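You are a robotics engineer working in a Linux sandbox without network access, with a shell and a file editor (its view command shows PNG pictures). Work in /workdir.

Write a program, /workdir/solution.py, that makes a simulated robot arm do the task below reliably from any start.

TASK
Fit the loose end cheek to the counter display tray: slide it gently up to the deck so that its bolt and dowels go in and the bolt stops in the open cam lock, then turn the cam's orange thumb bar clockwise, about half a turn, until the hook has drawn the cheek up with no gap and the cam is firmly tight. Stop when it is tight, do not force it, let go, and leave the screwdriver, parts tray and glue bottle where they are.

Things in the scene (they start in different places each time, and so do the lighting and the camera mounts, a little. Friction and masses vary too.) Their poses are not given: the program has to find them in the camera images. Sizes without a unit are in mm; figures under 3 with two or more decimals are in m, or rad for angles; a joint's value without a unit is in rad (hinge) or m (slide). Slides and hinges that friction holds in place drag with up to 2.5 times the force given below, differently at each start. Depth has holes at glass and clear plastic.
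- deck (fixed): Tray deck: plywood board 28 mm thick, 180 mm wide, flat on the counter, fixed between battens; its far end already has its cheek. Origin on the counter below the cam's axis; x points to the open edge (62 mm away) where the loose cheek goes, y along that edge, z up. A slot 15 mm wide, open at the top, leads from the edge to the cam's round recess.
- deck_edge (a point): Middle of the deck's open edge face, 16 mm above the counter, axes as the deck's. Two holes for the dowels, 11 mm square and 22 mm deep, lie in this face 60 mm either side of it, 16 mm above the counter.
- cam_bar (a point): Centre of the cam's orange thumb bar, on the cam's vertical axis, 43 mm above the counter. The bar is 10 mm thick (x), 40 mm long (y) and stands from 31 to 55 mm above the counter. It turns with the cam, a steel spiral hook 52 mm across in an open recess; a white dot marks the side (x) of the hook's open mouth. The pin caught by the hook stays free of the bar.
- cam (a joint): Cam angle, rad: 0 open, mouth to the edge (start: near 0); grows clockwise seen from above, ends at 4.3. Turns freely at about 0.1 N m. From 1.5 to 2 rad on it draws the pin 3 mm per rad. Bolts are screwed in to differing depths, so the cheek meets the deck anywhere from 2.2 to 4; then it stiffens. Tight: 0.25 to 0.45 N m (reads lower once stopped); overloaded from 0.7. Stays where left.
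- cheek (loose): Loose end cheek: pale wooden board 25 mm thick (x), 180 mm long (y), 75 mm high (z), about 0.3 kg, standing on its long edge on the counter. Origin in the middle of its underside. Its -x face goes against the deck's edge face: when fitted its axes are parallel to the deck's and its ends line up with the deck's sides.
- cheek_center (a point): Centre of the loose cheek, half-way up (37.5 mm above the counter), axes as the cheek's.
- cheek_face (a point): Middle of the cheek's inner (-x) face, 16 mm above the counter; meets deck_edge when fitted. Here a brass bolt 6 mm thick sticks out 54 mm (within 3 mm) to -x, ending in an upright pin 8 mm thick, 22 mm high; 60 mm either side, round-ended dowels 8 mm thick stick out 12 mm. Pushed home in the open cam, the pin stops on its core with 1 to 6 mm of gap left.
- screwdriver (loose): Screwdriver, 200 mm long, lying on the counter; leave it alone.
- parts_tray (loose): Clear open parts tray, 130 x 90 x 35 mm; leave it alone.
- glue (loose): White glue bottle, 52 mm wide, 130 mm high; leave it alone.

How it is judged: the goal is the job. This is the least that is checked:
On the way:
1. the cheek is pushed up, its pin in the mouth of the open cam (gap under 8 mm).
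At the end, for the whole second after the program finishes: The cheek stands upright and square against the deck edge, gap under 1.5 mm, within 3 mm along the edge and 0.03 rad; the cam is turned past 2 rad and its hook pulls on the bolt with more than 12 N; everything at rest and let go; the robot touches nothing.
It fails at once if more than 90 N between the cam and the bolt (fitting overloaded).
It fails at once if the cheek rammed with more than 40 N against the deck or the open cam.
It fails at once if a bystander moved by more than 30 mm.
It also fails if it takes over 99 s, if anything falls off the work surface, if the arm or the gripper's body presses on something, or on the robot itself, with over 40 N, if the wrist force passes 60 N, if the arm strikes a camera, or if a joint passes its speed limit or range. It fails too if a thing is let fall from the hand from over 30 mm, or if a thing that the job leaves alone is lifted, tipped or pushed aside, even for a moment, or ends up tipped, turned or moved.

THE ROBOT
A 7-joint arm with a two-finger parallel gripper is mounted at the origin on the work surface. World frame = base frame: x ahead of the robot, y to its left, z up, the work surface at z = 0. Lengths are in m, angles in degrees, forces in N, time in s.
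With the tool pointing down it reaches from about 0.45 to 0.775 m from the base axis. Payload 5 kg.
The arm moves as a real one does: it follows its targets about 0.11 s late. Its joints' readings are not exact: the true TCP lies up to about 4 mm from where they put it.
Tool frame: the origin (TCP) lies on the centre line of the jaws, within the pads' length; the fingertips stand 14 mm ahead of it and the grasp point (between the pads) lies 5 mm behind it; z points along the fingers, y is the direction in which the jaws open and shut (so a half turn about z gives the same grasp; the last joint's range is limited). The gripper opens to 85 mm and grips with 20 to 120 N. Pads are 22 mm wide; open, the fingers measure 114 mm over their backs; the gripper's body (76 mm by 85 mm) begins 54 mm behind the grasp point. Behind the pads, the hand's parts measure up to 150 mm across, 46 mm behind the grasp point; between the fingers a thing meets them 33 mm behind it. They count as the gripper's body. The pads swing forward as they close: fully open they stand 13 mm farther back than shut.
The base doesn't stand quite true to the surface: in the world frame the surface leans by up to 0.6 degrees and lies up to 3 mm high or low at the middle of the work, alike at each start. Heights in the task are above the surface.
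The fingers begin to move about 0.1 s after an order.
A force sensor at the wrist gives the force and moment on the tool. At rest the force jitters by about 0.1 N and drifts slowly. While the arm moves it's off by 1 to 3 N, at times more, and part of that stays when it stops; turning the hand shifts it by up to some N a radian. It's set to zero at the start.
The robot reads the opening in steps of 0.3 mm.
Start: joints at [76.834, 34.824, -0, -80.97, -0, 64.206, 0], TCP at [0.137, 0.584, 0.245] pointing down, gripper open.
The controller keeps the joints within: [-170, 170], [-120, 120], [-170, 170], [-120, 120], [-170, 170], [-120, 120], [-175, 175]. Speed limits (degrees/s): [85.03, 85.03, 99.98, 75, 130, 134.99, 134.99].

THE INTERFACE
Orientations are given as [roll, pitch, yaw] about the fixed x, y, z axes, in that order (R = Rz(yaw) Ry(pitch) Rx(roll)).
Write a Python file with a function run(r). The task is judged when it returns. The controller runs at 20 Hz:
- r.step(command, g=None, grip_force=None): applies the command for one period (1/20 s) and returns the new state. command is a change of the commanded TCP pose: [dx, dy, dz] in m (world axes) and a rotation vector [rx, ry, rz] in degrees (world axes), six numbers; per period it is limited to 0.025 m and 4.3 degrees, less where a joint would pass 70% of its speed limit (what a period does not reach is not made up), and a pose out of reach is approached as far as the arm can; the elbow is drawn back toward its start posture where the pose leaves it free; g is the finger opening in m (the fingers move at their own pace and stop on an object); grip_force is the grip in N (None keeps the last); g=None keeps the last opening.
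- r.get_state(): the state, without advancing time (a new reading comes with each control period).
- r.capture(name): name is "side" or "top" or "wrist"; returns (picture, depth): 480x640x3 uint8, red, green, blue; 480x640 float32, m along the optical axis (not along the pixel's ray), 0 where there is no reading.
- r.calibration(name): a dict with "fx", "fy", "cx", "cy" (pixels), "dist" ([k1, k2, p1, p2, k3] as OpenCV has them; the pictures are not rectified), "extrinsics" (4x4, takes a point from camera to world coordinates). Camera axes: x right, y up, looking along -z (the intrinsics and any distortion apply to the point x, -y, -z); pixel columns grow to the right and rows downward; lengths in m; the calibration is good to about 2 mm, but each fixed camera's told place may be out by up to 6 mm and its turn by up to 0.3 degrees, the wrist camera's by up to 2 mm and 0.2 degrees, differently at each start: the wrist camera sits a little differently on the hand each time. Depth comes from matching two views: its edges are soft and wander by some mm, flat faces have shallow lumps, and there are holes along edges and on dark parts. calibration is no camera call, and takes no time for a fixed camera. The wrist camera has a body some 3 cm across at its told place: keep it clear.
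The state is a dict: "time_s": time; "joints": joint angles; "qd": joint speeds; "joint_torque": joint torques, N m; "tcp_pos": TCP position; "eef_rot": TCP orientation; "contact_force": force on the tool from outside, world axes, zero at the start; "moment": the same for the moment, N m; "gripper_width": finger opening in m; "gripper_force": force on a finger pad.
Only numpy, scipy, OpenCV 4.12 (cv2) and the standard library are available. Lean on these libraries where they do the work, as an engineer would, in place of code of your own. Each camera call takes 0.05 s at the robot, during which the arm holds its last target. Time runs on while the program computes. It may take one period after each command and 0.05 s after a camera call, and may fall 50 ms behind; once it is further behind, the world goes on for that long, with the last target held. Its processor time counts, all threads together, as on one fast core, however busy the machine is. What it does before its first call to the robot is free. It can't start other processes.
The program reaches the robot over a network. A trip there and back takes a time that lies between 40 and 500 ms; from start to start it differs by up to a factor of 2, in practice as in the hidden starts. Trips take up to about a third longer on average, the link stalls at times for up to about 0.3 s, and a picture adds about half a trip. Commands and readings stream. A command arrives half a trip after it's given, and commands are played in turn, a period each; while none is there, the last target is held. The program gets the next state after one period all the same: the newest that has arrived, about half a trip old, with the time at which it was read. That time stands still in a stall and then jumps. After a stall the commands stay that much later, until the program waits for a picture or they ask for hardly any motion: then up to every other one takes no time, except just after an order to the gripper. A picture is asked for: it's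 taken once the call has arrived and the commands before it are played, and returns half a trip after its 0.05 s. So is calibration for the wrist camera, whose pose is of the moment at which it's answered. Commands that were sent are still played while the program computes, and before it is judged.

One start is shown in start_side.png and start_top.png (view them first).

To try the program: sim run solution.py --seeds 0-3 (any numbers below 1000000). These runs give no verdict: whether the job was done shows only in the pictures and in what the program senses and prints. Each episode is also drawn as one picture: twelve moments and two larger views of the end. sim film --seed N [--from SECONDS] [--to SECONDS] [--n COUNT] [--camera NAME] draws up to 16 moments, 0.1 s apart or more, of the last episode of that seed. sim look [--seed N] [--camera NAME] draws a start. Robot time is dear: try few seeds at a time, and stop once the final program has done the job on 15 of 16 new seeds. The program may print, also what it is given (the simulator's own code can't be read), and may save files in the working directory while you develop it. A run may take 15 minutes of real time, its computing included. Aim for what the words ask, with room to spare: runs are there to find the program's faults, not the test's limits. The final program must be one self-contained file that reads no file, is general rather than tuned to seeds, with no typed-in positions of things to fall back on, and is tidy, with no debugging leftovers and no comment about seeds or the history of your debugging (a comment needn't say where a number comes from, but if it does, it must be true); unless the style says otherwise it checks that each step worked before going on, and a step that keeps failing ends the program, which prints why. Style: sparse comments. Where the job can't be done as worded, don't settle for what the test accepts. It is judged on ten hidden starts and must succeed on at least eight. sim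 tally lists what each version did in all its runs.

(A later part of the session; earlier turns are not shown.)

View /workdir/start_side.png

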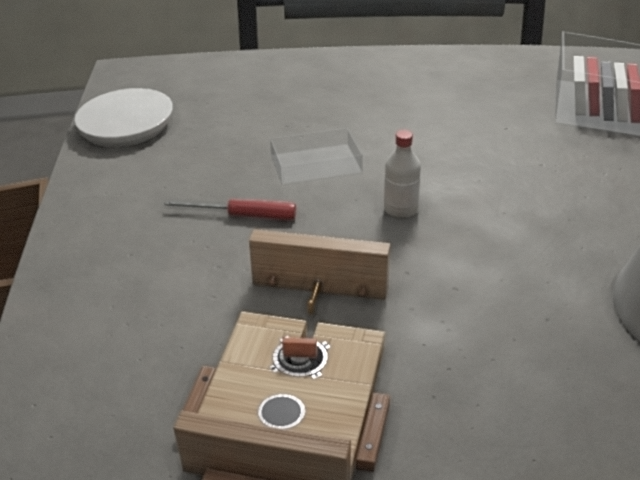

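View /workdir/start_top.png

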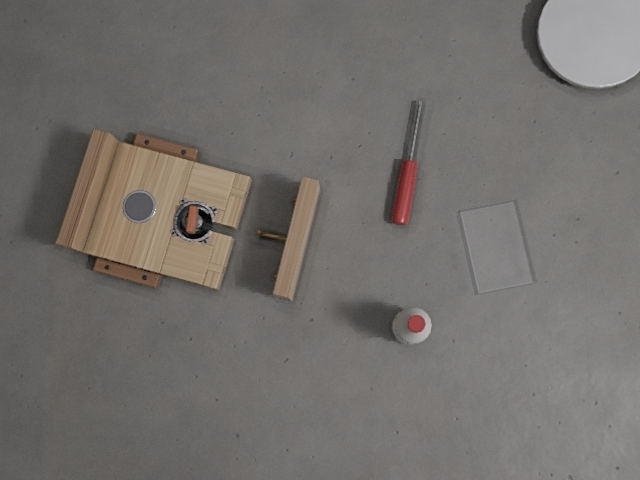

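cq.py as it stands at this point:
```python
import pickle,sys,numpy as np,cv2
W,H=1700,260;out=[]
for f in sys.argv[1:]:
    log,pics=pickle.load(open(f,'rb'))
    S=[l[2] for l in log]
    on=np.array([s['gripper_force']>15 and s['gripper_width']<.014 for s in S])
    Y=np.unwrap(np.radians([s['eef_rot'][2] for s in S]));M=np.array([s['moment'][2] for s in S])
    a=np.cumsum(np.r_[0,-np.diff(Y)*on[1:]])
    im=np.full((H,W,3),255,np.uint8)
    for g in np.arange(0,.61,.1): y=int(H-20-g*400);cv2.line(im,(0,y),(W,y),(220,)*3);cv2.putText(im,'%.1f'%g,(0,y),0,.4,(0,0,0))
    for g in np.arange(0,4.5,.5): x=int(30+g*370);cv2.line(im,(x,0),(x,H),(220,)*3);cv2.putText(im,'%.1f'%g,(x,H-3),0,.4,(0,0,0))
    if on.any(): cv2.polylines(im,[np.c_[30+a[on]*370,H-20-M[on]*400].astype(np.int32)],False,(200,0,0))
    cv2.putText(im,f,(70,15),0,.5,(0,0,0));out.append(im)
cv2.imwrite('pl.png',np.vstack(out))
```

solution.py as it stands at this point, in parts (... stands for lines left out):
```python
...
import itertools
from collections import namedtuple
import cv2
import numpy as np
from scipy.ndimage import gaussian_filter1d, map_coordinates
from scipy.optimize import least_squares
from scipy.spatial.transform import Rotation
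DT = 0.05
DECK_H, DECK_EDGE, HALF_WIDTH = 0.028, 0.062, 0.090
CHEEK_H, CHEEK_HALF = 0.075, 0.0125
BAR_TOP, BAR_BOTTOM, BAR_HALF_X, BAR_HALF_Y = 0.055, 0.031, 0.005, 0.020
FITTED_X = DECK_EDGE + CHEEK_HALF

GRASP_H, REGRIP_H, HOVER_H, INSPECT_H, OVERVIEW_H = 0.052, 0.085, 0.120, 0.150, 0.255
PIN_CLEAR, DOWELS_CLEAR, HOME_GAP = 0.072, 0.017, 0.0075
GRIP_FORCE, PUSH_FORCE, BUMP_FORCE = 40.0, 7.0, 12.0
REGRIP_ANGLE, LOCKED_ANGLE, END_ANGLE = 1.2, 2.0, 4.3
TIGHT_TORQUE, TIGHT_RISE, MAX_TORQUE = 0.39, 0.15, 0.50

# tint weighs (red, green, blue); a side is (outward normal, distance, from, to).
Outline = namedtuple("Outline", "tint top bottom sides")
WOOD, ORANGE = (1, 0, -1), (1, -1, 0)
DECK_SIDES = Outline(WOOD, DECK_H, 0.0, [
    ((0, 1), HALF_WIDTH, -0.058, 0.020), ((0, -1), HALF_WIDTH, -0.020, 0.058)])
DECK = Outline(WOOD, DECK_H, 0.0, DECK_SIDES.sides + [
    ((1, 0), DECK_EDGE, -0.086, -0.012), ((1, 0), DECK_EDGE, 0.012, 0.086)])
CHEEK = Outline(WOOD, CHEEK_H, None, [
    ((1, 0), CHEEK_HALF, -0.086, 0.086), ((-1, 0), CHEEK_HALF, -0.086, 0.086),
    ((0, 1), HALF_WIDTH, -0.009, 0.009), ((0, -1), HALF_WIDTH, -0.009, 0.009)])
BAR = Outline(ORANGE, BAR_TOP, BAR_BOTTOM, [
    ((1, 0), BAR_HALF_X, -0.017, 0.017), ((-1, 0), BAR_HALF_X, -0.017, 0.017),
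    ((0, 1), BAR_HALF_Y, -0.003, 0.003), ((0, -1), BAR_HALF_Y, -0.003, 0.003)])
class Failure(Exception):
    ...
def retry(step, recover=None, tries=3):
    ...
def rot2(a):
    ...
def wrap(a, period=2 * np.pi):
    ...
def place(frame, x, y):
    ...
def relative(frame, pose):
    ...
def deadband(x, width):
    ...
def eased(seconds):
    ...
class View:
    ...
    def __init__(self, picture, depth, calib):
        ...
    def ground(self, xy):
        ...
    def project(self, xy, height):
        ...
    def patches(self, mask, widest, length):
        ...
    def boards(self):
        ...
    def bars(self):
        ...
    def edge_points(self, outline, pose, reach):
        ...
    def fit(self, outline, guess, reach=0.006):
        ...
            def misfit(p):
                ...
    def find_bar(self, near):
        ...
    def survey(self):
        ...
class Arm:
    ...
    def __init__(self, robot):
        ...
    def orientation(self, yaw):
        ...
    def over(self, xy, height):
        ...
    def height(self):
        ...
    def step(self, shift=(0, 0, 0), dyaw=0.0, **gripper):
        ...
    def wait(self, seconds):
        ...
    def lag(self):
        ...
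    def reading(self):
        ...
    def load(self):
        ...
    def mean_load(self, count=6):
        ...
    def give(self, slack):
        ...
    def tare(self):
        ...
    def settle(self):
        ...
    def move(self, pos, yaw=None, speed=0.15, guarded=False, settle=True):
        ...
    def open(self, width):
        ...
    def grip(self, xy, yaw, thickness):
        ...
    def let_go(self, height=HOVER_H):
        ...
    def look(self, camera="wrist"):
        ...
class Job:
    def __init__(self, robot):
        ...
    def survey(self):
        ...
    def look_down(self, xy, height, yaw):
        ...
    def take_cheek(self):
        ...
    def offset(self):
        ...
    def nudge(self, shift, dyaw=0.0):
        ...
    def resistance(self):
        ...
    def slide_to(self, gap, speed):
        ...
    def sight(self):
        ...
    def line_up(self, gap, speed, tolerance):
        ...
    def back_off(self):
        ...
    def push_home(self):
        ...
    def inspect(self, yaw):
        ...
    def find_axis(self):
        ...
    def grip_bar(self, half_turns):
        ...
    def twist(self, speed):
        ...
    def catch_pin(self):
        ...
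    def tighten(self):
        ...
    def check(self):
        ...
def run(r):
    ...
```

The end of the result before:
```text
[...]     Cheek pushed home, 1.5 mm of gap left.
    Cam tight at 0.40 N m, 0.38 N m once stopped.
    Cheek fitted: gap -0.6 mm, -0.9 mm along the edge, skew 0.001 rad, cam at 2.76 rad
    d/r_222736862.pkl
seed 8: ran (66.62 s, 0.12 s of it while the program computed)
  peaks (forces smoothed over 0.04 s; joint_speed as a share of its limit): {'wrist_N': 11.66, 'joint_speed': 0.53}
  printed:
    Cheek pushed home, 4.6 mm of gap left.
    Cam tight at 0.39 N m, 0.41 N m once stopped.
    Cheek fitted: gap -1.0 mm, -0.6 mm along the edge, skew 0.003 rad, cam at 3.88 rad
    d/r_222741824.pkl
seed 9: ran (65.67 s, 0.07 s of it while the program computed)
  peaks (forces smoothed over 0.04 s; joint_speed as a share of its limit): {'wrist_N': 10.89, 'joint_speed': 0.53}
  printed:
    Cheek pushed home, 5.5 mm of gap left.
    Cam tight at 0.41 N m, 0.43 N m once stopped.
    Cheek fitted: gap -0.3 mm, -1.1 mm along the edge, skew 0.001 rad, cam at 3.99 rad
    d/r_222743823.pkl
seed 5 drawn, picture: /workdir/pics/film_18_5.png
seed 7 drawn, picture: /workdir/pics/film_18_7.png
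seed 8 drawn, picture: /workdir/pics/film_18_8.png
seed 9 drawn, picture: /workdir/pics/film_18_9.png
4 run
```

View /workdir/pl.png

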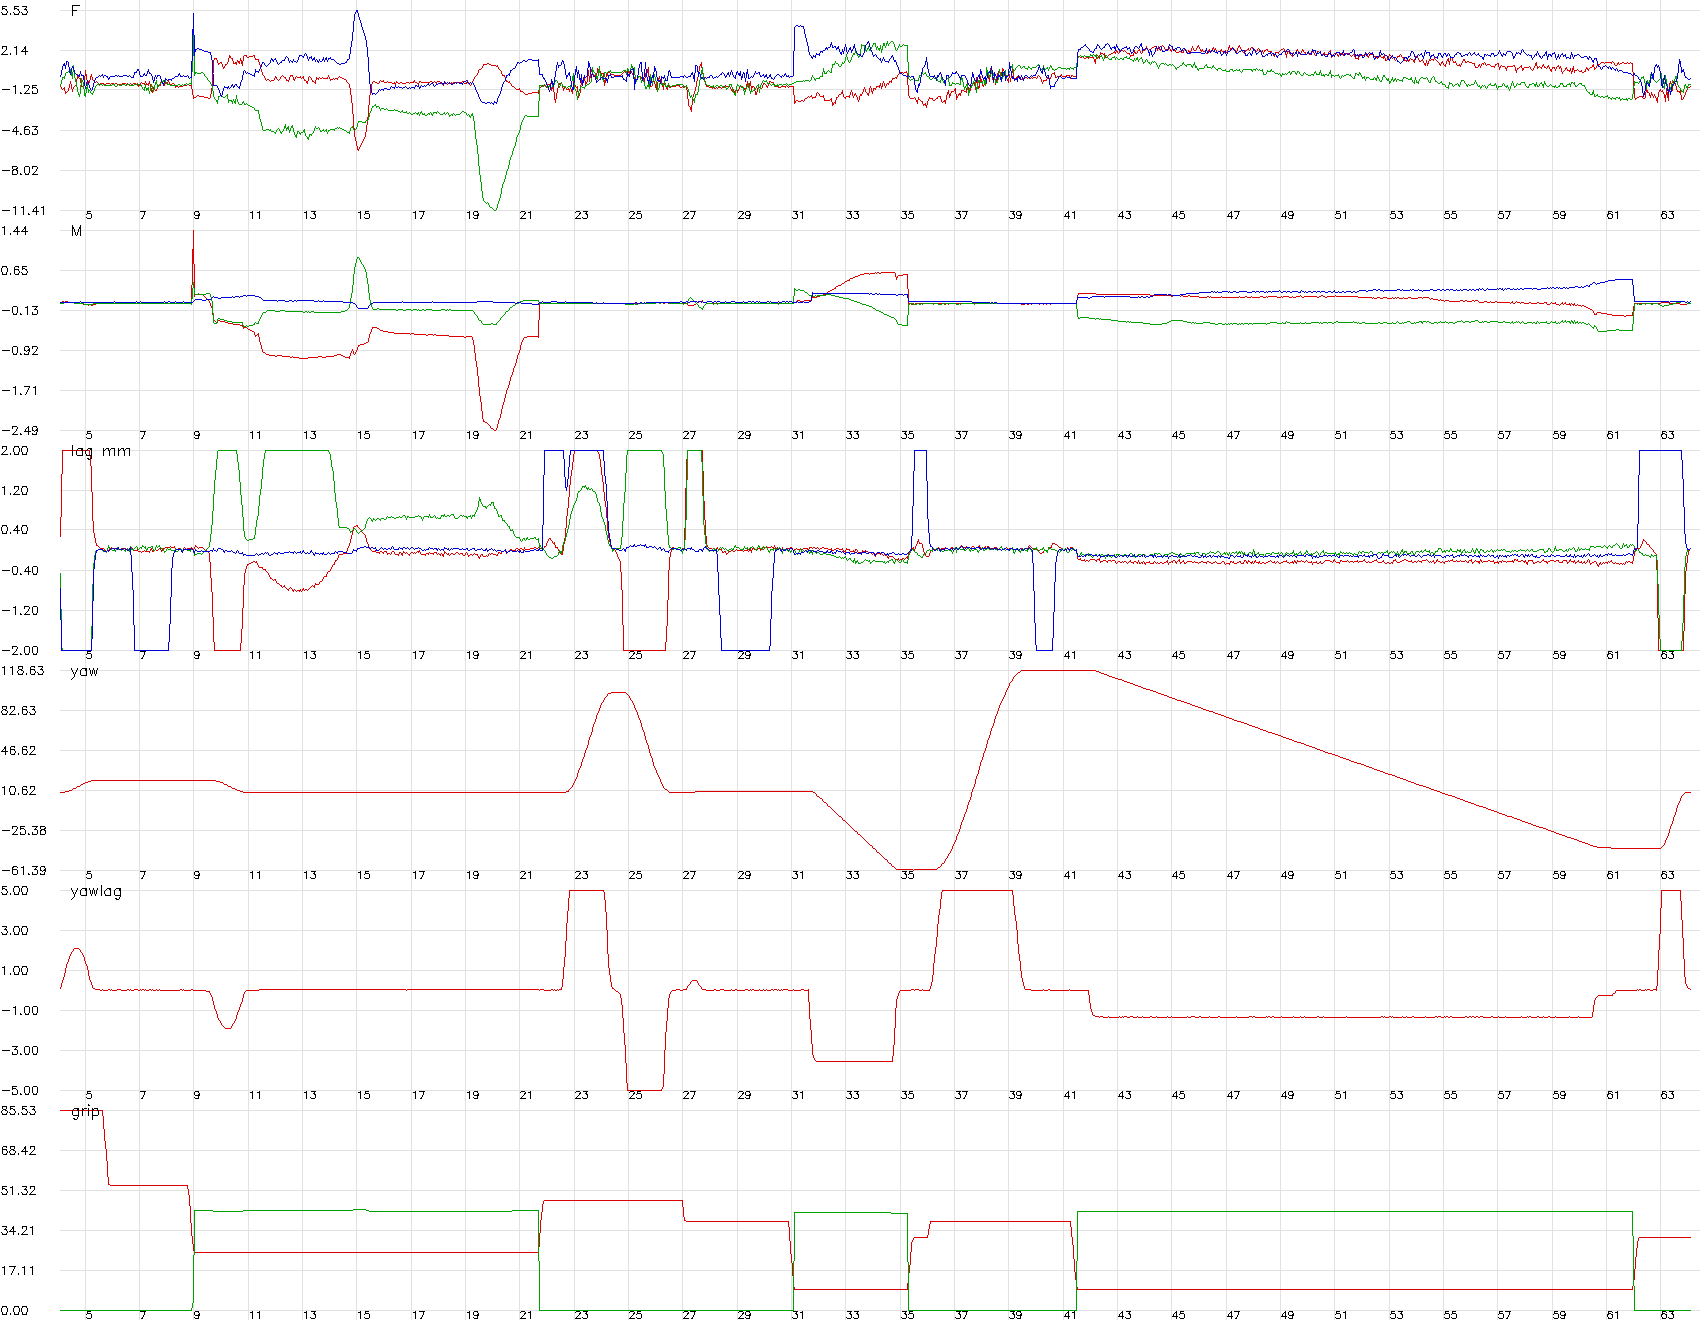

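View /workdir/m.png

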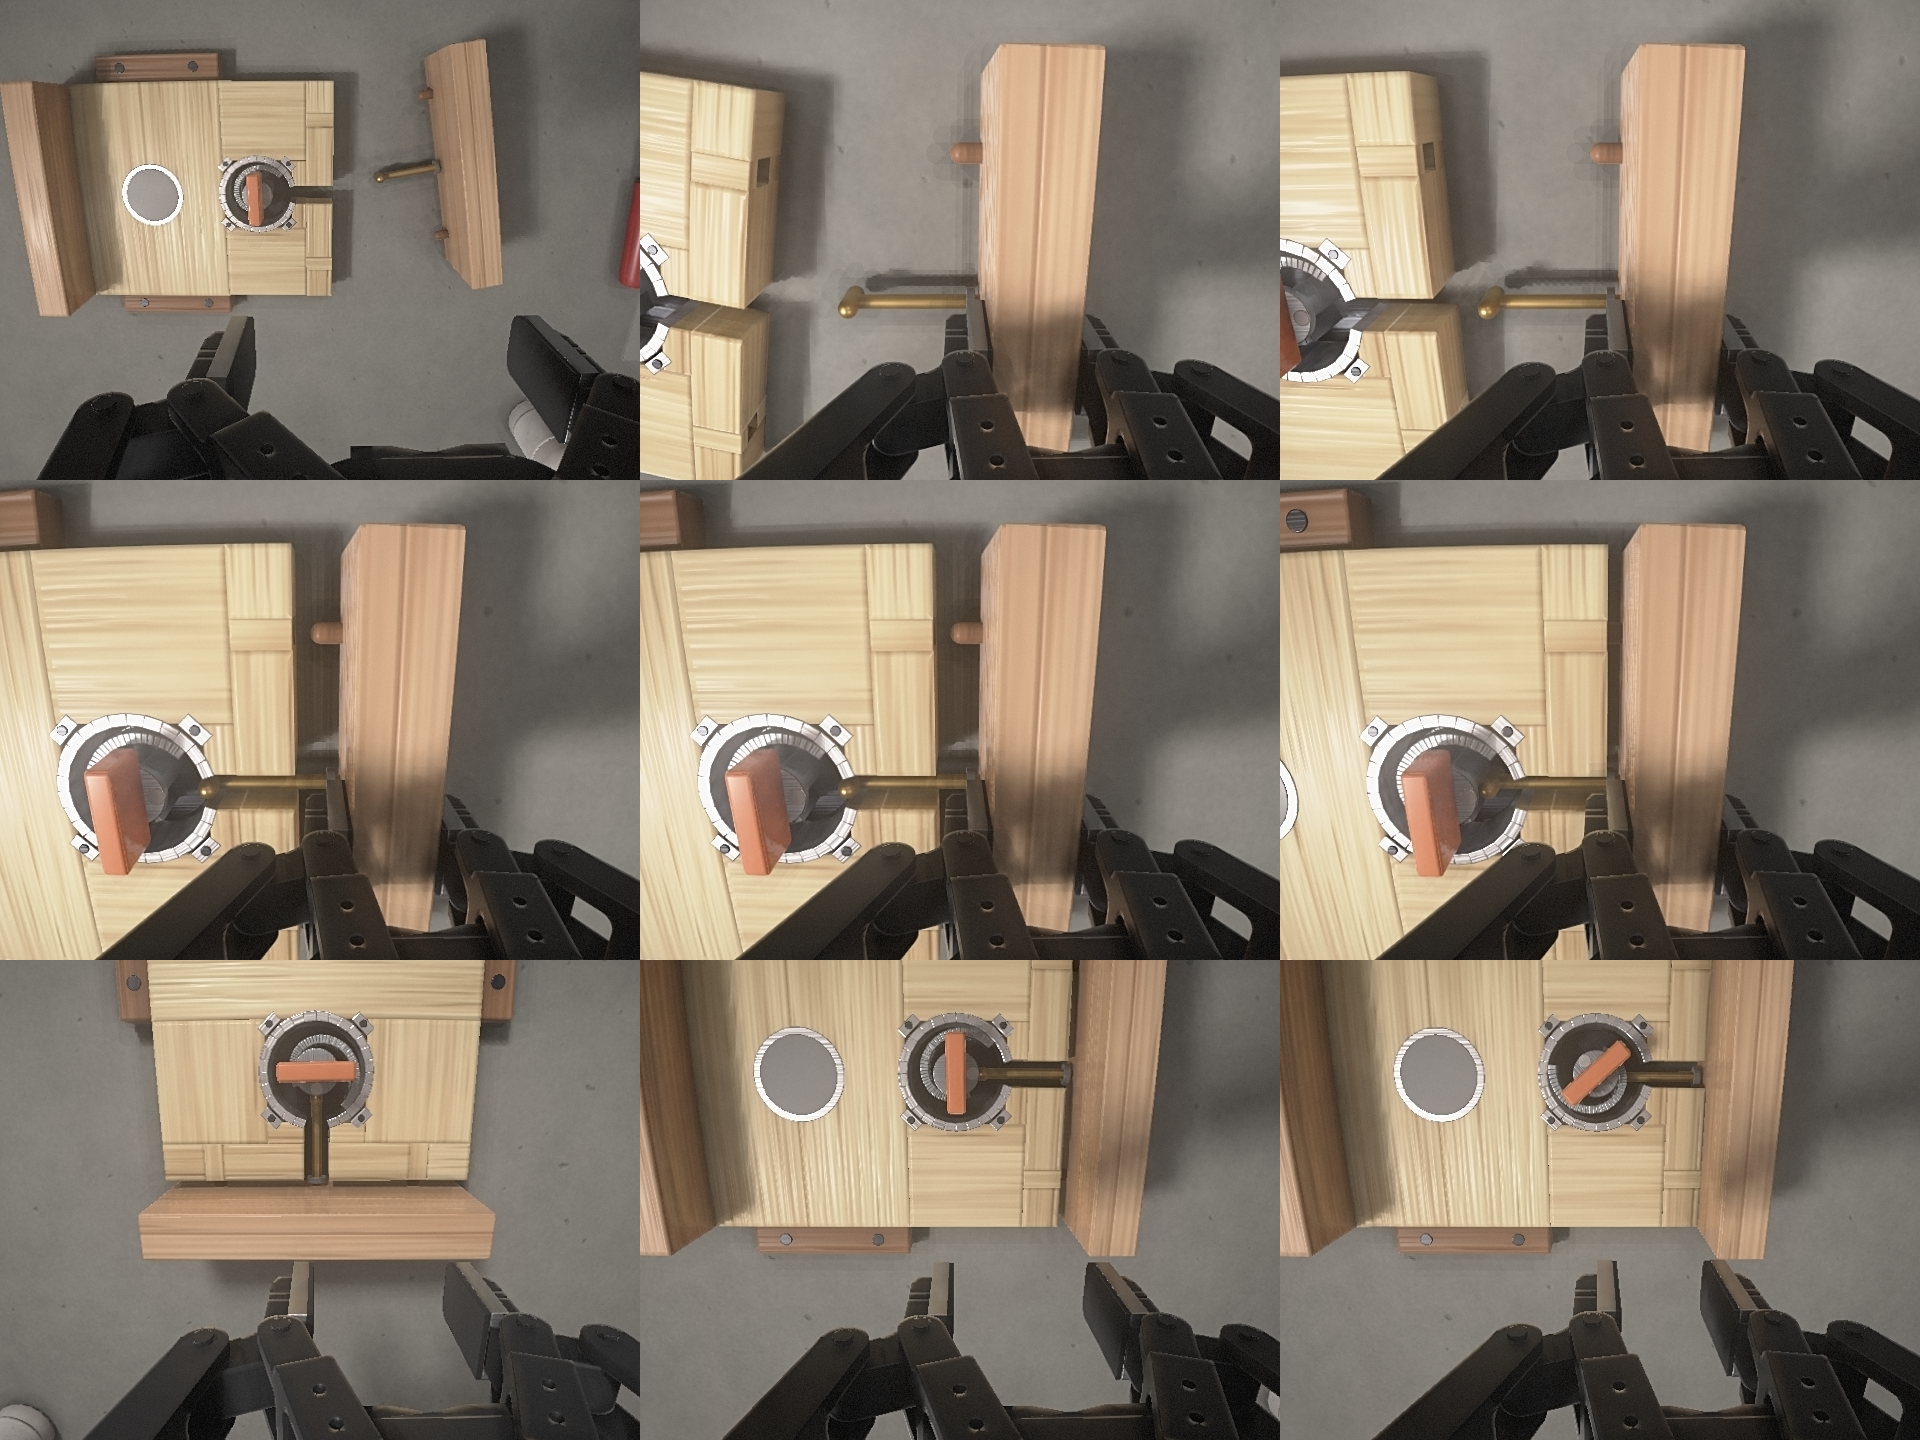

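```bash
cd /workdir; sed -i 's/40.0, 7.0, 12.0/40.0, 9.0, 12.0/' solution.py
python3 - <<'E'
import pickle,glob,numpy as np
for f in sorted(glob.glob('d/r_222[67]*')):
    log,_=pickle.load(open(f,'rb'));S=[l[2] for l in log]
    t=np.array([s['time_s'] for s in S]);J=np.array([s['joints'] for s in S])
    print(f,'stale',(np.diff(t)<=0).sum(),'maxdt %.2f'%np.diff(t).max(),'j4 %.0f'%J[:,3].min(),'j7 %.0f %.0f'%(J[:,6].min(),J[:,6].max()))
E
python3 cq.py $(ls -t d/r_* | head -4); python3 -m pyflakes solution.py; awk 'length>120' solution.py; cat solution.py
```

View /workdir/pl.png

```text
d/r_222647164.pkl stale 0 maxdt 0.35 j4 -109 j7 -83 84
d/r_222648281.pkl stale 2 maxdt 0.33 j4 -111 j7 -93 74
d/r_222652610.pkl stale 0 maxdt 0.30 j4 -112 j7 -83 83
d/r_222655791.pkl stale 2 maxdt 0.36 j4 -109 j7 -88 80
d/r_222736862.pkl stale 3 maxdt 0.40 j4 -108 j7 -87 82
d/r_222740203.pkl stale 2 maxdt 0.32 j4 -109 j7 -88 80
d/r_222741824.pkl stale 0 maxdt 0.40 j4 -109 j7 -102 65
d/r_222743823.pkl stale 0 maxdt 0.25 j4 -107 j7 -105 62
"""Slide the loose cheek up to the tray's deck and draw it tight with the cam lock."""
import itertools
from collections import namedtuple

import cv2
import numpy as np
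from scipy.ndimage import gaussian_filter1d, map_coordinates
from scipy.optimize import least_squares
from scipy.spatial.transform import Rotation

DT = 0.05
DECK_H, DECK_EDGE, HALF_WIDTH = 0.028, 0.062, 0.090
CHEEK_H, CHEEK_HALF = 0.075, 0.0125
BAR_TOP, BAR_BOTTOM, BAR_HALF_X, BAR_HALF_Y = 0.055, 0.031, 0.005, 0.020
FITTED_X = DECK_EDGE + CHEEK_HALF

GRASP_H, REGRIP_H, HOVER_H, INSPECT_H, OVERVIEW_H = 0.052, 0.085, 0.120, 0.150, 0.255
PIN_CLEAR, DOWELS_CLEAR, HOME_GAP = 0.072, 0.017, 0.0075
GRIP_FORCE, PUSH_FORCE, BUMP_FORCE = 40.0, 9.0, 12.0
REGRIP_ANGLE, LOCKED_ANGLE, END_ANGLE = 1.2, 2.0, 4.3
TIGHT_TORQUE, TIGHT_RISE, MAX_TORQUE = 0.39, 0.15, 0.50

# tint weighs (red, green, blue); a side is (outward normal, distance, from, to).
Outline = namedtuple("Outline", "tint top bottom sides")
WOOD, ORANGE = (1, 0, -1), (1, -1, 0)
DECK_SIDES = Outline(WOOD, DECK_H, 0.0, [
    ((0, 1), HALF_WIDTH, -0.058, 0.020), ((0, -1), HALF_WIDTH, -0.020, 0.058)])
DECK = Outline(WOOD, DECK_H, 0.0, DECK_SIDES.sides + [
    ((1, 0), DECK_EDGE, -0.086, -0.012), ((1, 0), DECK_EDGE, 0.012, 0.086)])
CHEEK = Outline(WOOD, CHEEK_H, None, [
    ((1, 0), CHEEK_HALF, -0.086, 0.086), ((-1, 0), CHEEK_HALF, -0.086, 0.086),
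    ((0, 1), HALF_WIDTH, -0.009, 0.009), ((0, -1), HALF_WIDTH, -0.009, 0.009)])
BAR = Outline(ORANGE, BAR_TOP, BAR_BOTTOM, [
    ((1, 0), BAR_HALF_X, -0.017, 0.017), ((-1, 0), BAR_HALF_X, -0.017, 0.017),
    ((0, 1), BAR_HALF_Y, -0.003, 0.003), ((0, -1), BAR_HALF_Y, -0.003, 0.003)])


class Failure(Exception):
    pass


def retry(step, recover=None, tries=3):
    for _ in range(tries - 1):
        try:
            return step()
        except Failure as failure:
            print("Trying again:", failure)
            if recover:
                recover()
    return step()


def rot2(a):
    return np.array([[np.cos(a), -np.sin(a)], [np.sin(a), np.cos(a)]])


def wrap(a, period=2 * np.pi):
    return (a + period / 2) % period - period / 2


def place(frame, x, y):
    return frame[:2] + rot2(frame[2]) @ [x, y]


def relative(frame, pose):
    return np.r_[rot2(frame[2]).T @ (pose[:2] - frame[:2]), wrap(pose[2] - frame[2])]


def deadband(x, width):
    return x - np.clip(x, -width, width)


def eased(seconds):
    """Each period's share of a motion that starts and stops smoothly."""
    t = np.linspace(0, 1, int(max(seconds, 0.4) / DT) + 2)
    return np.diff(t * t * (3 - 2 * t))


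class View:
    """One picture with its point cloud and the counter's plane. Poses are (x, y, heading)."""

    def __init__(self, picture, depth, calib):
        self.picture, self.depth = picture.astype(np.float32), depth
        self.K = np.array([[calib["fx"], 0, calib["cx"]], [0, calib["fy"], calib["cy"]], [0, 0, 1]])
        self.dist = np.array(calib["dist"], float)
        extrinsics = np.array(calib["extrinsics"])
        self.R, self.eye = extrinsics[:3, :3] * [1, -1, -1], extrinsics[:3, 3]
        v, u = np.mgrid[:depth.shape[0]:2, :depth.shape[1]:2]
        pixels = np.dstack([u, v]).reshape(-1, 1, 2).astype(np.float32)
        rays = cv2.undistortPoints(pixels, self.K, self.dist).reshape(*u.shape, 2)
        d = cv2.medianBlur(depth, 3)[v, u]
        self.points = (np.dstack([rays, np.ones(u.shape)]) * d[..., None]) @ self.R.T + self.eye
        self.red, self.green, self.blue = np.moveaxis(self.picture[v, u], -1, 0)
        sample = self.points[::3, ::3][d[::3, ::3] > 0]
        rows = np.c_[sample[:, :2], np.ones(len(sample))]
        self.plane = np.zeros(3)
        for band in (0.014, 0.007, 0.004, 0.003):
            flat = np.abs(sample[:, 2] - rows @ self.plane) < band
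            if flat.sum() < 100:
                raise Failure("the counter is not in view")
            self.plane = np.linalg.lstsq(rows[flat], sample[flat, 2], rcond=None)[0]
        self.height = np.where(d > 0, self.points[..., 2] - self.ground(self.points[..., :2]), -1)

    def ground(self, xy):
        return xy @ self.plane[:2] + self.plane[2]

    def project(self, xy, height):
        """Pixels and depths of the points that stand at a height over the counter points xy."""
        points = np.concatenate([xy - height * self.plane[:2], self.ground(xy)[..., None] + height], -1)
        local = (points.reshape(-1, 3) - self.eye) @ self.R
        uv = cv2.projectPoints(local, np.zeros(3), np.zeros(3), self.K, self.dist)[0]
        return uv.reshape(xy.shape), local[:, 2].reshape(xy.shape[:-1])

    def patches(self, mask, widest, length):
        """Poses of a mask's oblong patches, headed along their short side."""
        count, labels, stats, _ = cv2.connectedComponentsWithStats(mask.astype(np.uint8))
        found = []
        for i in range(1, count):
            if stats[i, cv2.CC_STAT_AREA] >= 8:
                millimetres = 1000 * self.points[labels == i][:, :2].astype(np.float32)
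                centre, size, angle = cv2.minAreaRect(millimetres)
                if min(size) / 1000 < widest and length[0] < max(size) / 1000 < length[1]:
                    found.append(np.r_[np.array(centre) / 1000, np.radians(angle + 90 * (size[0] > size[1]))])
        return found

    def boards(self):
        mask = (np.abs(self.height - 0.072) < 0.014) & (self.red > 1.1 * self.blue)
        return self.patches(mask, 0.045, (0.15, 0.21))

    def bars(self):
        mask = (np.abs(self.height - 0.05) < 0.014) & (self.red > 1.3 * self.green)
        return self.patches(mask, 0.025, (0.02, 0.055))

    def edge_points(self, outline, pose, reach):
        """Where the tint drops across an outline's silhouette: rows of x, y, normal, distance."""
        tinted = self.picture @ np.float32(outline.tint)
        turn = rot2(pose[2])
        eye = turn.T @ (self.eye[:2] + self.eye[2] * self.plane[:2] - pose[:2])
        offsets = np.arange(-reach - 0.001, reach + 0.0011, 0.0002)
        found = []
        for normal, distance, start, stop in outline.sides:
            normal = np.array(normal, float)
            height = outline.top if eye @ normal < distance else outline.bottom
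            if height is None:
                continue
            along = np.linspace(start, stop, int(np.clip((stop - start) / 0.003, 12, 40)))
            base = distance * normal + along[:, None] * [-normal[1], normal[0]]
            xy = (base[:, None] + offsets[:, None] * normal) @ turn.T + pose[:2]
            uv, expected = self.project(xy, height)
            inside = np.all((uv > 3) & (uv < np.array(self.depth.shape[::-1]) - 4), axis=(1, 2))
            at = [uv[..., 1], uv[..., 0]]
            depth = map_coordinates(self.depth, at, order=0)
            hidden = np.any((depth > 0) & (depth < expected - 0.045), axis=1)
            profile = map_coordinates(tinted, at, order=1)
            drop = -gaussian_filter1d(profile, 2.5, axis=1, order=1, mode="nearest")
            for i in np.flatnonzero(inside & ~hidden):
                k = 4 + np.argmax(drop[i, 4:-4])
                a, b, c = drop[i, k - 1:k + 2]
                if b > max(a, c, 1.0):
                    shift = 0.5 * (a - c) / (a - 2 * b + c)
                    found.append([*(xy[i, k] + shift * (xy[i, k + 1] - xy[i, k])), *normal, distance])
        return np.array(found).reshape(-1, 5)

    def fit(self, outline, guess, reach=0.006):
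        """Refine a pose on the colour edges; what they leave open stays at the guess."""
        pose = guess = np.array(guess, float)
        for span in (reach, 0.003, 0.0015):
            edges = self.edge_points(outline, pose, span)
            if len(edges) < 8:
                raise Failure("an outline is not where it was expected")

            def misfit(p):
                off = np.sum((edges[:, :2] - p[:2]) @ rot2(p[2]) * edges[:, 2:4], axis=1) - edges[:, 4]
                return np.r_[1000 * off, (p - guess) * [30, 30, 1]]

            pose = least_squares(misfit, pose, loss="soft_l1", f_scale=0.3, x_scale=[1, 1, 10]).x
        return pose

    def find_bar(self, near):
        """The thumb bar's pose; of its two like headings, the one closer to near's."""
        bars = [b for b in self.bars() if np.linalg.norm(b[:2] - near[:2]) < 0.03]
        if len(bars) != 1:
            raise Failure("the thumb bar is not in view")
        return self.fit(BAR, [*bars[0][:2], near[2] + wrap(bars[0][2] - near[2], np.pi)], 0.003)

    def survey(self):
        """Rough poses of the deck and the loose cheek."""
        for bar, (fixed, loose) in itertools.product(self.bars(), itertools.permutations(self.boards(), 2)):
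            axis = bar[:2] - fixed[:2]
            deck = np.r_[bar[:2], np.arctan2(axis[1], axis[0])]
            ahead, aside, _ = relative(deck, loose)
            beside_fixed = place([*fixed[:2], deck[2]], 0.04, 0)
            spot = np.linalg.norm(self.points[..., :2] - beside_fixed, axis=-1) < 0.015
            if (DECK_EDGE < ahead < 0.35 and abs(aside) < 0.12 and spot.any()
                    and abs(wrap(fixed[2] - deck[2], np.pi)) < 0.2
                    and abs(np.median(self.height[spot]) - DECK_H) < 0.008):
                return deck, np.r_[loose[:2], deck[2] + wrap(loose[2] - deck[2], np.pi)]
        raise Failure("deck and cheek are not in the overhead picture")


class Arm:
    """Keeps the commanded pose: a position, and a yaw about the counter's normal."""

    def __init__(self, robot):
        self.robot, self.state = robot, robot.get_state()
        self.pos = np.array(self.state["tcp_pos"], float)
        self.yaw = np.radians(self.state["eef_rot"][2])
        self.plane = np.zeros(3)
        self.turn = self.orientation(self.yaw)
        self.fresh = True
        self.idle, self.bias = [], np.zeros((3, 4))

    def orientation(self, yaw):
        lean = Rotation.from_rotvec([self.plane[1], -self.plane[0], 0])
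        return lean * Rotation.from_euler("xyz", [np.pi, 0, yaw])

    def over(self, xy, height):
        return np.r_[xy - height * self.plane[:2], xy @ self.plane[:2] + self.plane[2] + height]

    def height(self):
        return self.pos[2] - self.over(self.pos[:2], 0)[2]

    def step(self, shift=(0, 0, 0), dyaw=0.0, **gripper):
        self.pos, self.yaw = self.pos + shift, self.yaw + dyaw
        turn = self.orientation(self.yaw)
        command = np.r_[shift, (turn * self.turn.inv()).as_rotvec(degrees=True)]
        before, self.turn = self.state["time_s"], turn
        self.state = self.robot.step(command, **gripper)
        self.fresh = self.state["time_s"] > before
        if self.fresh and self.height() > REGRIP_H - 0.002:
            self.idle.append(self.reading())

    def wait(self, seconds):
        for _ in range(round(seconds / DT)):
            self.step()

    def lag(self):
        """How far the last reading is behind the command, in position and yaw."""
        return self.pos - self.state["tcp_pos"], wrap(self.yaw - np.radians(self.state["eef_rot"][2]))

    def reading(self):
        yaw = np.radians(self.state["eef_rot"][2])
        return np.r_[1, np.cos(yaw), np.sin(yaw)], np.r_[self.state["contact_force"], self.state["moment"][2]]

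    def load(self):
        """Force, and moment about the vertical, less the sensor's bias."""
        terms, raw = self.reading()
        return raw - terms @ self.bias

    def mean_load(self, count=6):
        loads = []
        while len(loads) < count:
            self.step()
            if self.fresh:
                loads.append(self.load())
        return np.mean(loads, axis=0)

    def give(self, slack):
        """A small shift that yields to any force beyond the slack."""
        return np.clip(6e-6 * deadband(self.load()[:3], slack), -1.5e-4, 1.5e-4) * self.fresh

    def tare(self):
        """The sensor's zero swings with the hand's yaw: fit that on the empty hand's readings."""
        terms, raw = map(np.array, zip(*self.idle))
        self.bias = np.linalg.lstsq(terms, raw, rcond=None)[0]
        self.bias[0] += self.mean_load()

    def settle(self):
        for _ in range(60):
            before = self.state["tcp_pos"]
            self.step()
            offset, twist = self.lag()
            still = self.fresh and np.linalg.norm(self.state["tcp_pos"] - before) < 1e-4
            if still and np.linalg.norm(offset) < 0.001 and abs(twist) < 0.005:
                return
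        raise Failure("the arm does not reach its target")

    def move(self, pos, yaw=None, speed=0.15, guarded=False, settle=True):
        shift, dyaw = pos - self.pos, 0.0 if yaw is None else yaw - self.yaw
        for part in eased(max(np.linalg.norm(shift) / speed, abs(dyaw) / 0.95)):
            self.step(part * shift, part * dyaw)
            if guarded and np.linalg.norm(self.load()[:3]) > BUMP_FORCE:
                raise Failure("the hand met something on its way")
        if settle:
            self.settle()

    def open(self, width):
        self.step(g=width)
        for _ in range(60):
            self.step()
            if abs(self.state["gripper_width"] - width) < 0.003:
                return
        raise Failure("the fingers do not open")

    def grip(self, xy, yaw, thickness):
        """Come down from above on a part and close on it."""
        self.open(thickness + 0.028)
        self.move(self.over(xy, self.height()), yaw)
        self.tare()
        self.move(self.over(xy, GRASP_H), speed=0.05, guarded=True)
        self.tare()
        self.step(g=0.0, grip_force=GRIP_FORCE)
        for _ in range(60):
            self.step()
            if self.state["gripper_force"] > GRIP_FORCE / 2:
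                break
        self.wait(0.2)
        width = self.state["gripper_width"]
        if abs(width - thickness) > 0.004:
            raise Failure(f"the fingers closed to {1000 * width:.0f} mm, not on the part")
        for _ in range(40):
            self.step(self.give(1.0))
            if np.abs(self.load()[:3]).max() < 2.5:
                return
        raise Failure("the hand stays strained against the part")

    def let_go(self, height=HOVER_H):
        if self.height() < height - 0.002:
            self.open(min(self.state["gripper_width"] + 0.022, 0.08))
            self.move(self.over(self.pos[:2], height), speed=0.1, settle=False)

    def look(self, camera="wrist"):
        return View(*self.robot.capture(camera), self.robot.calibration(camera))


class Job:
    def __init__(self, robot):
        self.arm = Arm(robot)
        self.deck = self.cheek = self.axis = self.camera_offset = None
        self.angle = 0.0
        self.turning = []

    def survey(self):
        arm = self.arm
        self.deck, self.cheek = arm.look("top").survey()
        calib = arm.robot.calibration("wrist")
        self.camera_offset = rot2(arm.yaw).T @ (np.array(calib["extrinsics"])[:2, 3] - arm.pos[:2])

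    def look_down(self, xy, height, yaw):
        """A wrist picture from straight above xy."""
        self.arm.move(self.arm.over(xy - rot2(yaw) @ self.camera_offset, height), yaw, speed=0.22)
        return self.arm.look()

    def take_cheek(self):
        arm = self.arm
        aside = relative(self.deck, self.cheek)[1]
        view = self.look_down(place(self.deck, 0.053, aside / 2 + 0.045), OVERVIEW_H, self.deck[2] + np.pi / 2)
        shift = np.r_[view.find_bar(self.deck)[:2] - self.deck[:2], 0]
        self.deck, self.cheek = view.fit(DECK, self.deck + shift), view.fit(CHEEK, self.cheek + shift, 0.008)
        arm.plane = view.plane
        arm.move(arm.over(self.cheek[:2], HOVER_H), self.cheek[2] + np.pi / 2)
        arm.grip(self.cheek[:2], arm.yaw, 2 * CHEEK_HALF)
        arm.settle()
        self.cheek = arm.look().fit(CHEEK, self.cheek)

    def offset(self):
        """The cheek's gap, offset along the edge and skew."""
        return relative(self.deck, self.cheek) - [FITTED_X, 0, 0]

    def nudge(self, shift, dyaw=0.0):
        """One period's slide of the held cheek in the deck's axes, floating on the counter."""
        arm = self.arm
        shift = rot2(self.deck[2]) @ shift
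        self.cheek = self.cheek + np.r_[shift, dyaw]
        arm.step(np.r_[shift, shift @ arm.plane[:2] + arm.give(1.0)[2]], dyaw)

    def resistance(self):
        return rot2(self.deck[2]).T @ self.arm.load()[:2]

    def slide_to(self, gap, speed):
        error = np.array([gap, 0, 0]) - self.offset()
        for part in eased(max(np.linalg.norm(error[:2]) / speed, abs(error[2]) / 0.15)):
            self.nudge(part * error[:2], part * error[2])
            if self.resistance() @ error[:2] < -BUMP_FORCE * np.linalg.norm(error[:2]):
                raise Failure("the cheek caught on something")
        self.arm.settle()

    def sight(self):
        """Measure the held cheek against the deck's side in one picture."""
        view = self.arm.look()
        self.cheek = view.fit(CHEEK, self.cheek, 0.004)
        aside = relative(self.deck, view.fit(DECK_SIDES, self.deck, 0.004))[1]
        self.deck[:2] = place(self.deck, 0, aside)

    def line_up(self, gap, speed, tolerance):
        for _ in range(4):
            self.slide_to(gap, speed)
            self.sight()
            if np.all(np.abs(self.offset() - [gap, 0, 0]) < [0.002, tolerance, 0.008]):
                return
        raise Failure("the cheek does not line up with the deck")

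    def back_off(self):
        while self.offset()[0] < DOWELS_CLEAR:
            self.nudge([0.01 * DT, 0])
            if self.resistance()[0] < -2 * BUMP_FORCE:
                raise Failure("the cheek is stuck")

    def push_home(self):
        arm = self.arm
        self.line_up(DOWELS_CLEAR, 0.018, 0.0006)
        axes = rot2(self.deck[2])
        deadline = arm.state["time_s"] + 15
        while self.resistance()[0] < PUSH_FORCE:
            if self.offset()[0] < -0.004 or arm.state["time_s"] > deadline:
                raise Failure("the pin met no stop")
            in_step = arm.fresh and -arm.lag()[0][:2] @ axes[:, 0] < 0.0015
            self.nudge([-0.003 * DT * in_step, arm.give(2.0)[:2] @ axes[:, 1]])
        arm.wait(0.5)
        for _ in range(40):
            if self.resistance()[0] < 4:
                break
            self.nudge([0.001 * DT * arm.fresh, 0])
        arm.wait(0.3)
        self.sight()
        if self.offset()[0] > HOME_GAP:
            raise Failure(f"the cheek stopped {1000 * self.offset()[0]:.1f} mm from the deck")

    def inspect(self, yaw):
        """The bar's pose and the cheek's offset, seen from above the cam."""
        view = self.look_down(self.deck[:2], INSPECT_H, yaw)
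        bar = view.find_bar(self.deck - [0, 0, self.angle])
        if np.linalg.norm(bar[:2] - self.deck[:2]) > 0.004:
            raise Failure("the thumb bar is not on the cam's axis")
        self.angle = self.deck[2] - bar[2]
        return bar, relative(np.r_[bar[:2], self.deck[2]], view.fit(CHEEK, self.cheek)) - [FITTED_X, 0, 0]

    def find_axis(self):
        """Two views a quarter turn apart cancel the error of the camera's mount."""
        turned = self.look_down(self.deck[:2], INSPECT_H, self.deck[2] + np.pi).find_bar(self.deck)
        bar, (gap, _, _) = self.inspect(self.deck[2] + np.pi / 2)
        error = np.linalg.solve(rot2(np.pi / 2) - np.eye(2), turned[:2] - bar[:2])
        if np.linalg.norm(error) > 0.006:
            raise Failure("the two views of the thumb bar disagree")
        if gap > HOME_GAP:
            raise Failure(f"the cheek has slipped back to {1000 * gap:.1f} mm from the deck")
        self.axis = bar[:2] - error
        print(f"Cheek pushed home, {1000 * gap:.1f} mm of gap left.")

    def grip_bar(self, half_turns):
        yaw = self.deck[2] - self.angle + np.pi / 2 + half_turns * np.pi
        self.arm.grip(self.axis, yaw, 2 * BAR_HALF_X)

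    def twist(self, speed):
        """One period's clockwise turn, kept close to the readings; returns the smoothed torque."""
        arm = self.arm
        turn = speed * DT * (arm.fresh and abs(arm.lag()[1]) < 0.01 + 0.35 * speed)
        arm.step(arm.give(2.0), -turn)
        self.angle += turn
        self.turning.append((self.angle, arm.load()[3]))
        if np.linalg.norm(arm.load()[:3]) > 2 * BUMP_FORCE or abs(arm.load()[3]) > MAX_TORQUE + 0.1:
            raise Failure("the hand is strained against the cam")
        if arm.state["time_s"] > 95:
            raise Failure("time is up")
        return np.mean([torque for _, torque in self.turning[-3:]])

    def catch_pin(self):
        self.grip_bar(0)
        while self.angle < REGRIP_ANGLE:
            if self.twist(0.4) > TIGHT_TORQUE:
                raise Failure("the cam jams before it has caught the pin")
        self.arm.wait(0.4)

    def tighten(self):
        """Turn until the torque is in the tight range and well above the cam's running drag."""
        self.grip_bar(1)
        torque, target = 0.0, TIGHT_TORQUE
        while torque < target:
            if self.angle > END_ANGLE + 0.05:
                raise Failure("the cam reached its end without getting tight")
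            torque = self.twist(0.15 if torque < target - 0.08 else 0.03)
            drag = [t for angle, t in self.turning if 0.2 < self.angle - angle < 0.45] or [0.0]
            target = np.clip(np.median(drag) + TIGHT_RISE, TIGHT_TORQUE, MAX_TORQUE)
        held = self.arm.mean_load(12)[3]
        if self.angle < LOCKED_ANGLE:
            raise Failure("the cam jams before it has drawn the cheek up")
        if held < 0.25:
            raise Failure("the cam gave way again")
        print(f"Cam tight at {torque:.2f} N m, {held:.2f} N m once stopped.")

    def check(self):
        _, (gap, aside, skew) = self.inspect(self.deck[2] + np.pi / 2)
        result = (f"gap {1000 * gap:.1f} mm, {1000 * aside:.1f} mm along the edge, "
                  f"skew {skew:.3f} rad, cam at {self.angle:.2f} rad")
        if gap > 0.001 or abs(aside) > 0.003 or abs(skew) > 0.02 or not LOCKED_ANGLE < self.angle < END_ANGLE:
            raise Failure("the cheek is not drawn up: " + result)
        print("Cheek fitted:", result)


def run(r):
    job = Job(r)
    arm = job.arm
    try:
        retry(job.survey)
        retry(job.take_cheek, arm.let_go)
        retry(lambda: job.line_up(PIN_CLEAR, 0.025, 0.0015))
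        retry(job.push_home, job.back_off)
        arm.let_go()
        retry(job.find_axis)
        retry(job.catch_pin, arm.let_go, tries=2)
        arm.let_go(REGRIP_H)
        retry(job.tighten, arm.let_go, tries=2)
        arm.let_go()
        retry(job.check)
    except Failure as failure:
        print("Stopped:", failure)
        arm.let_go()
```

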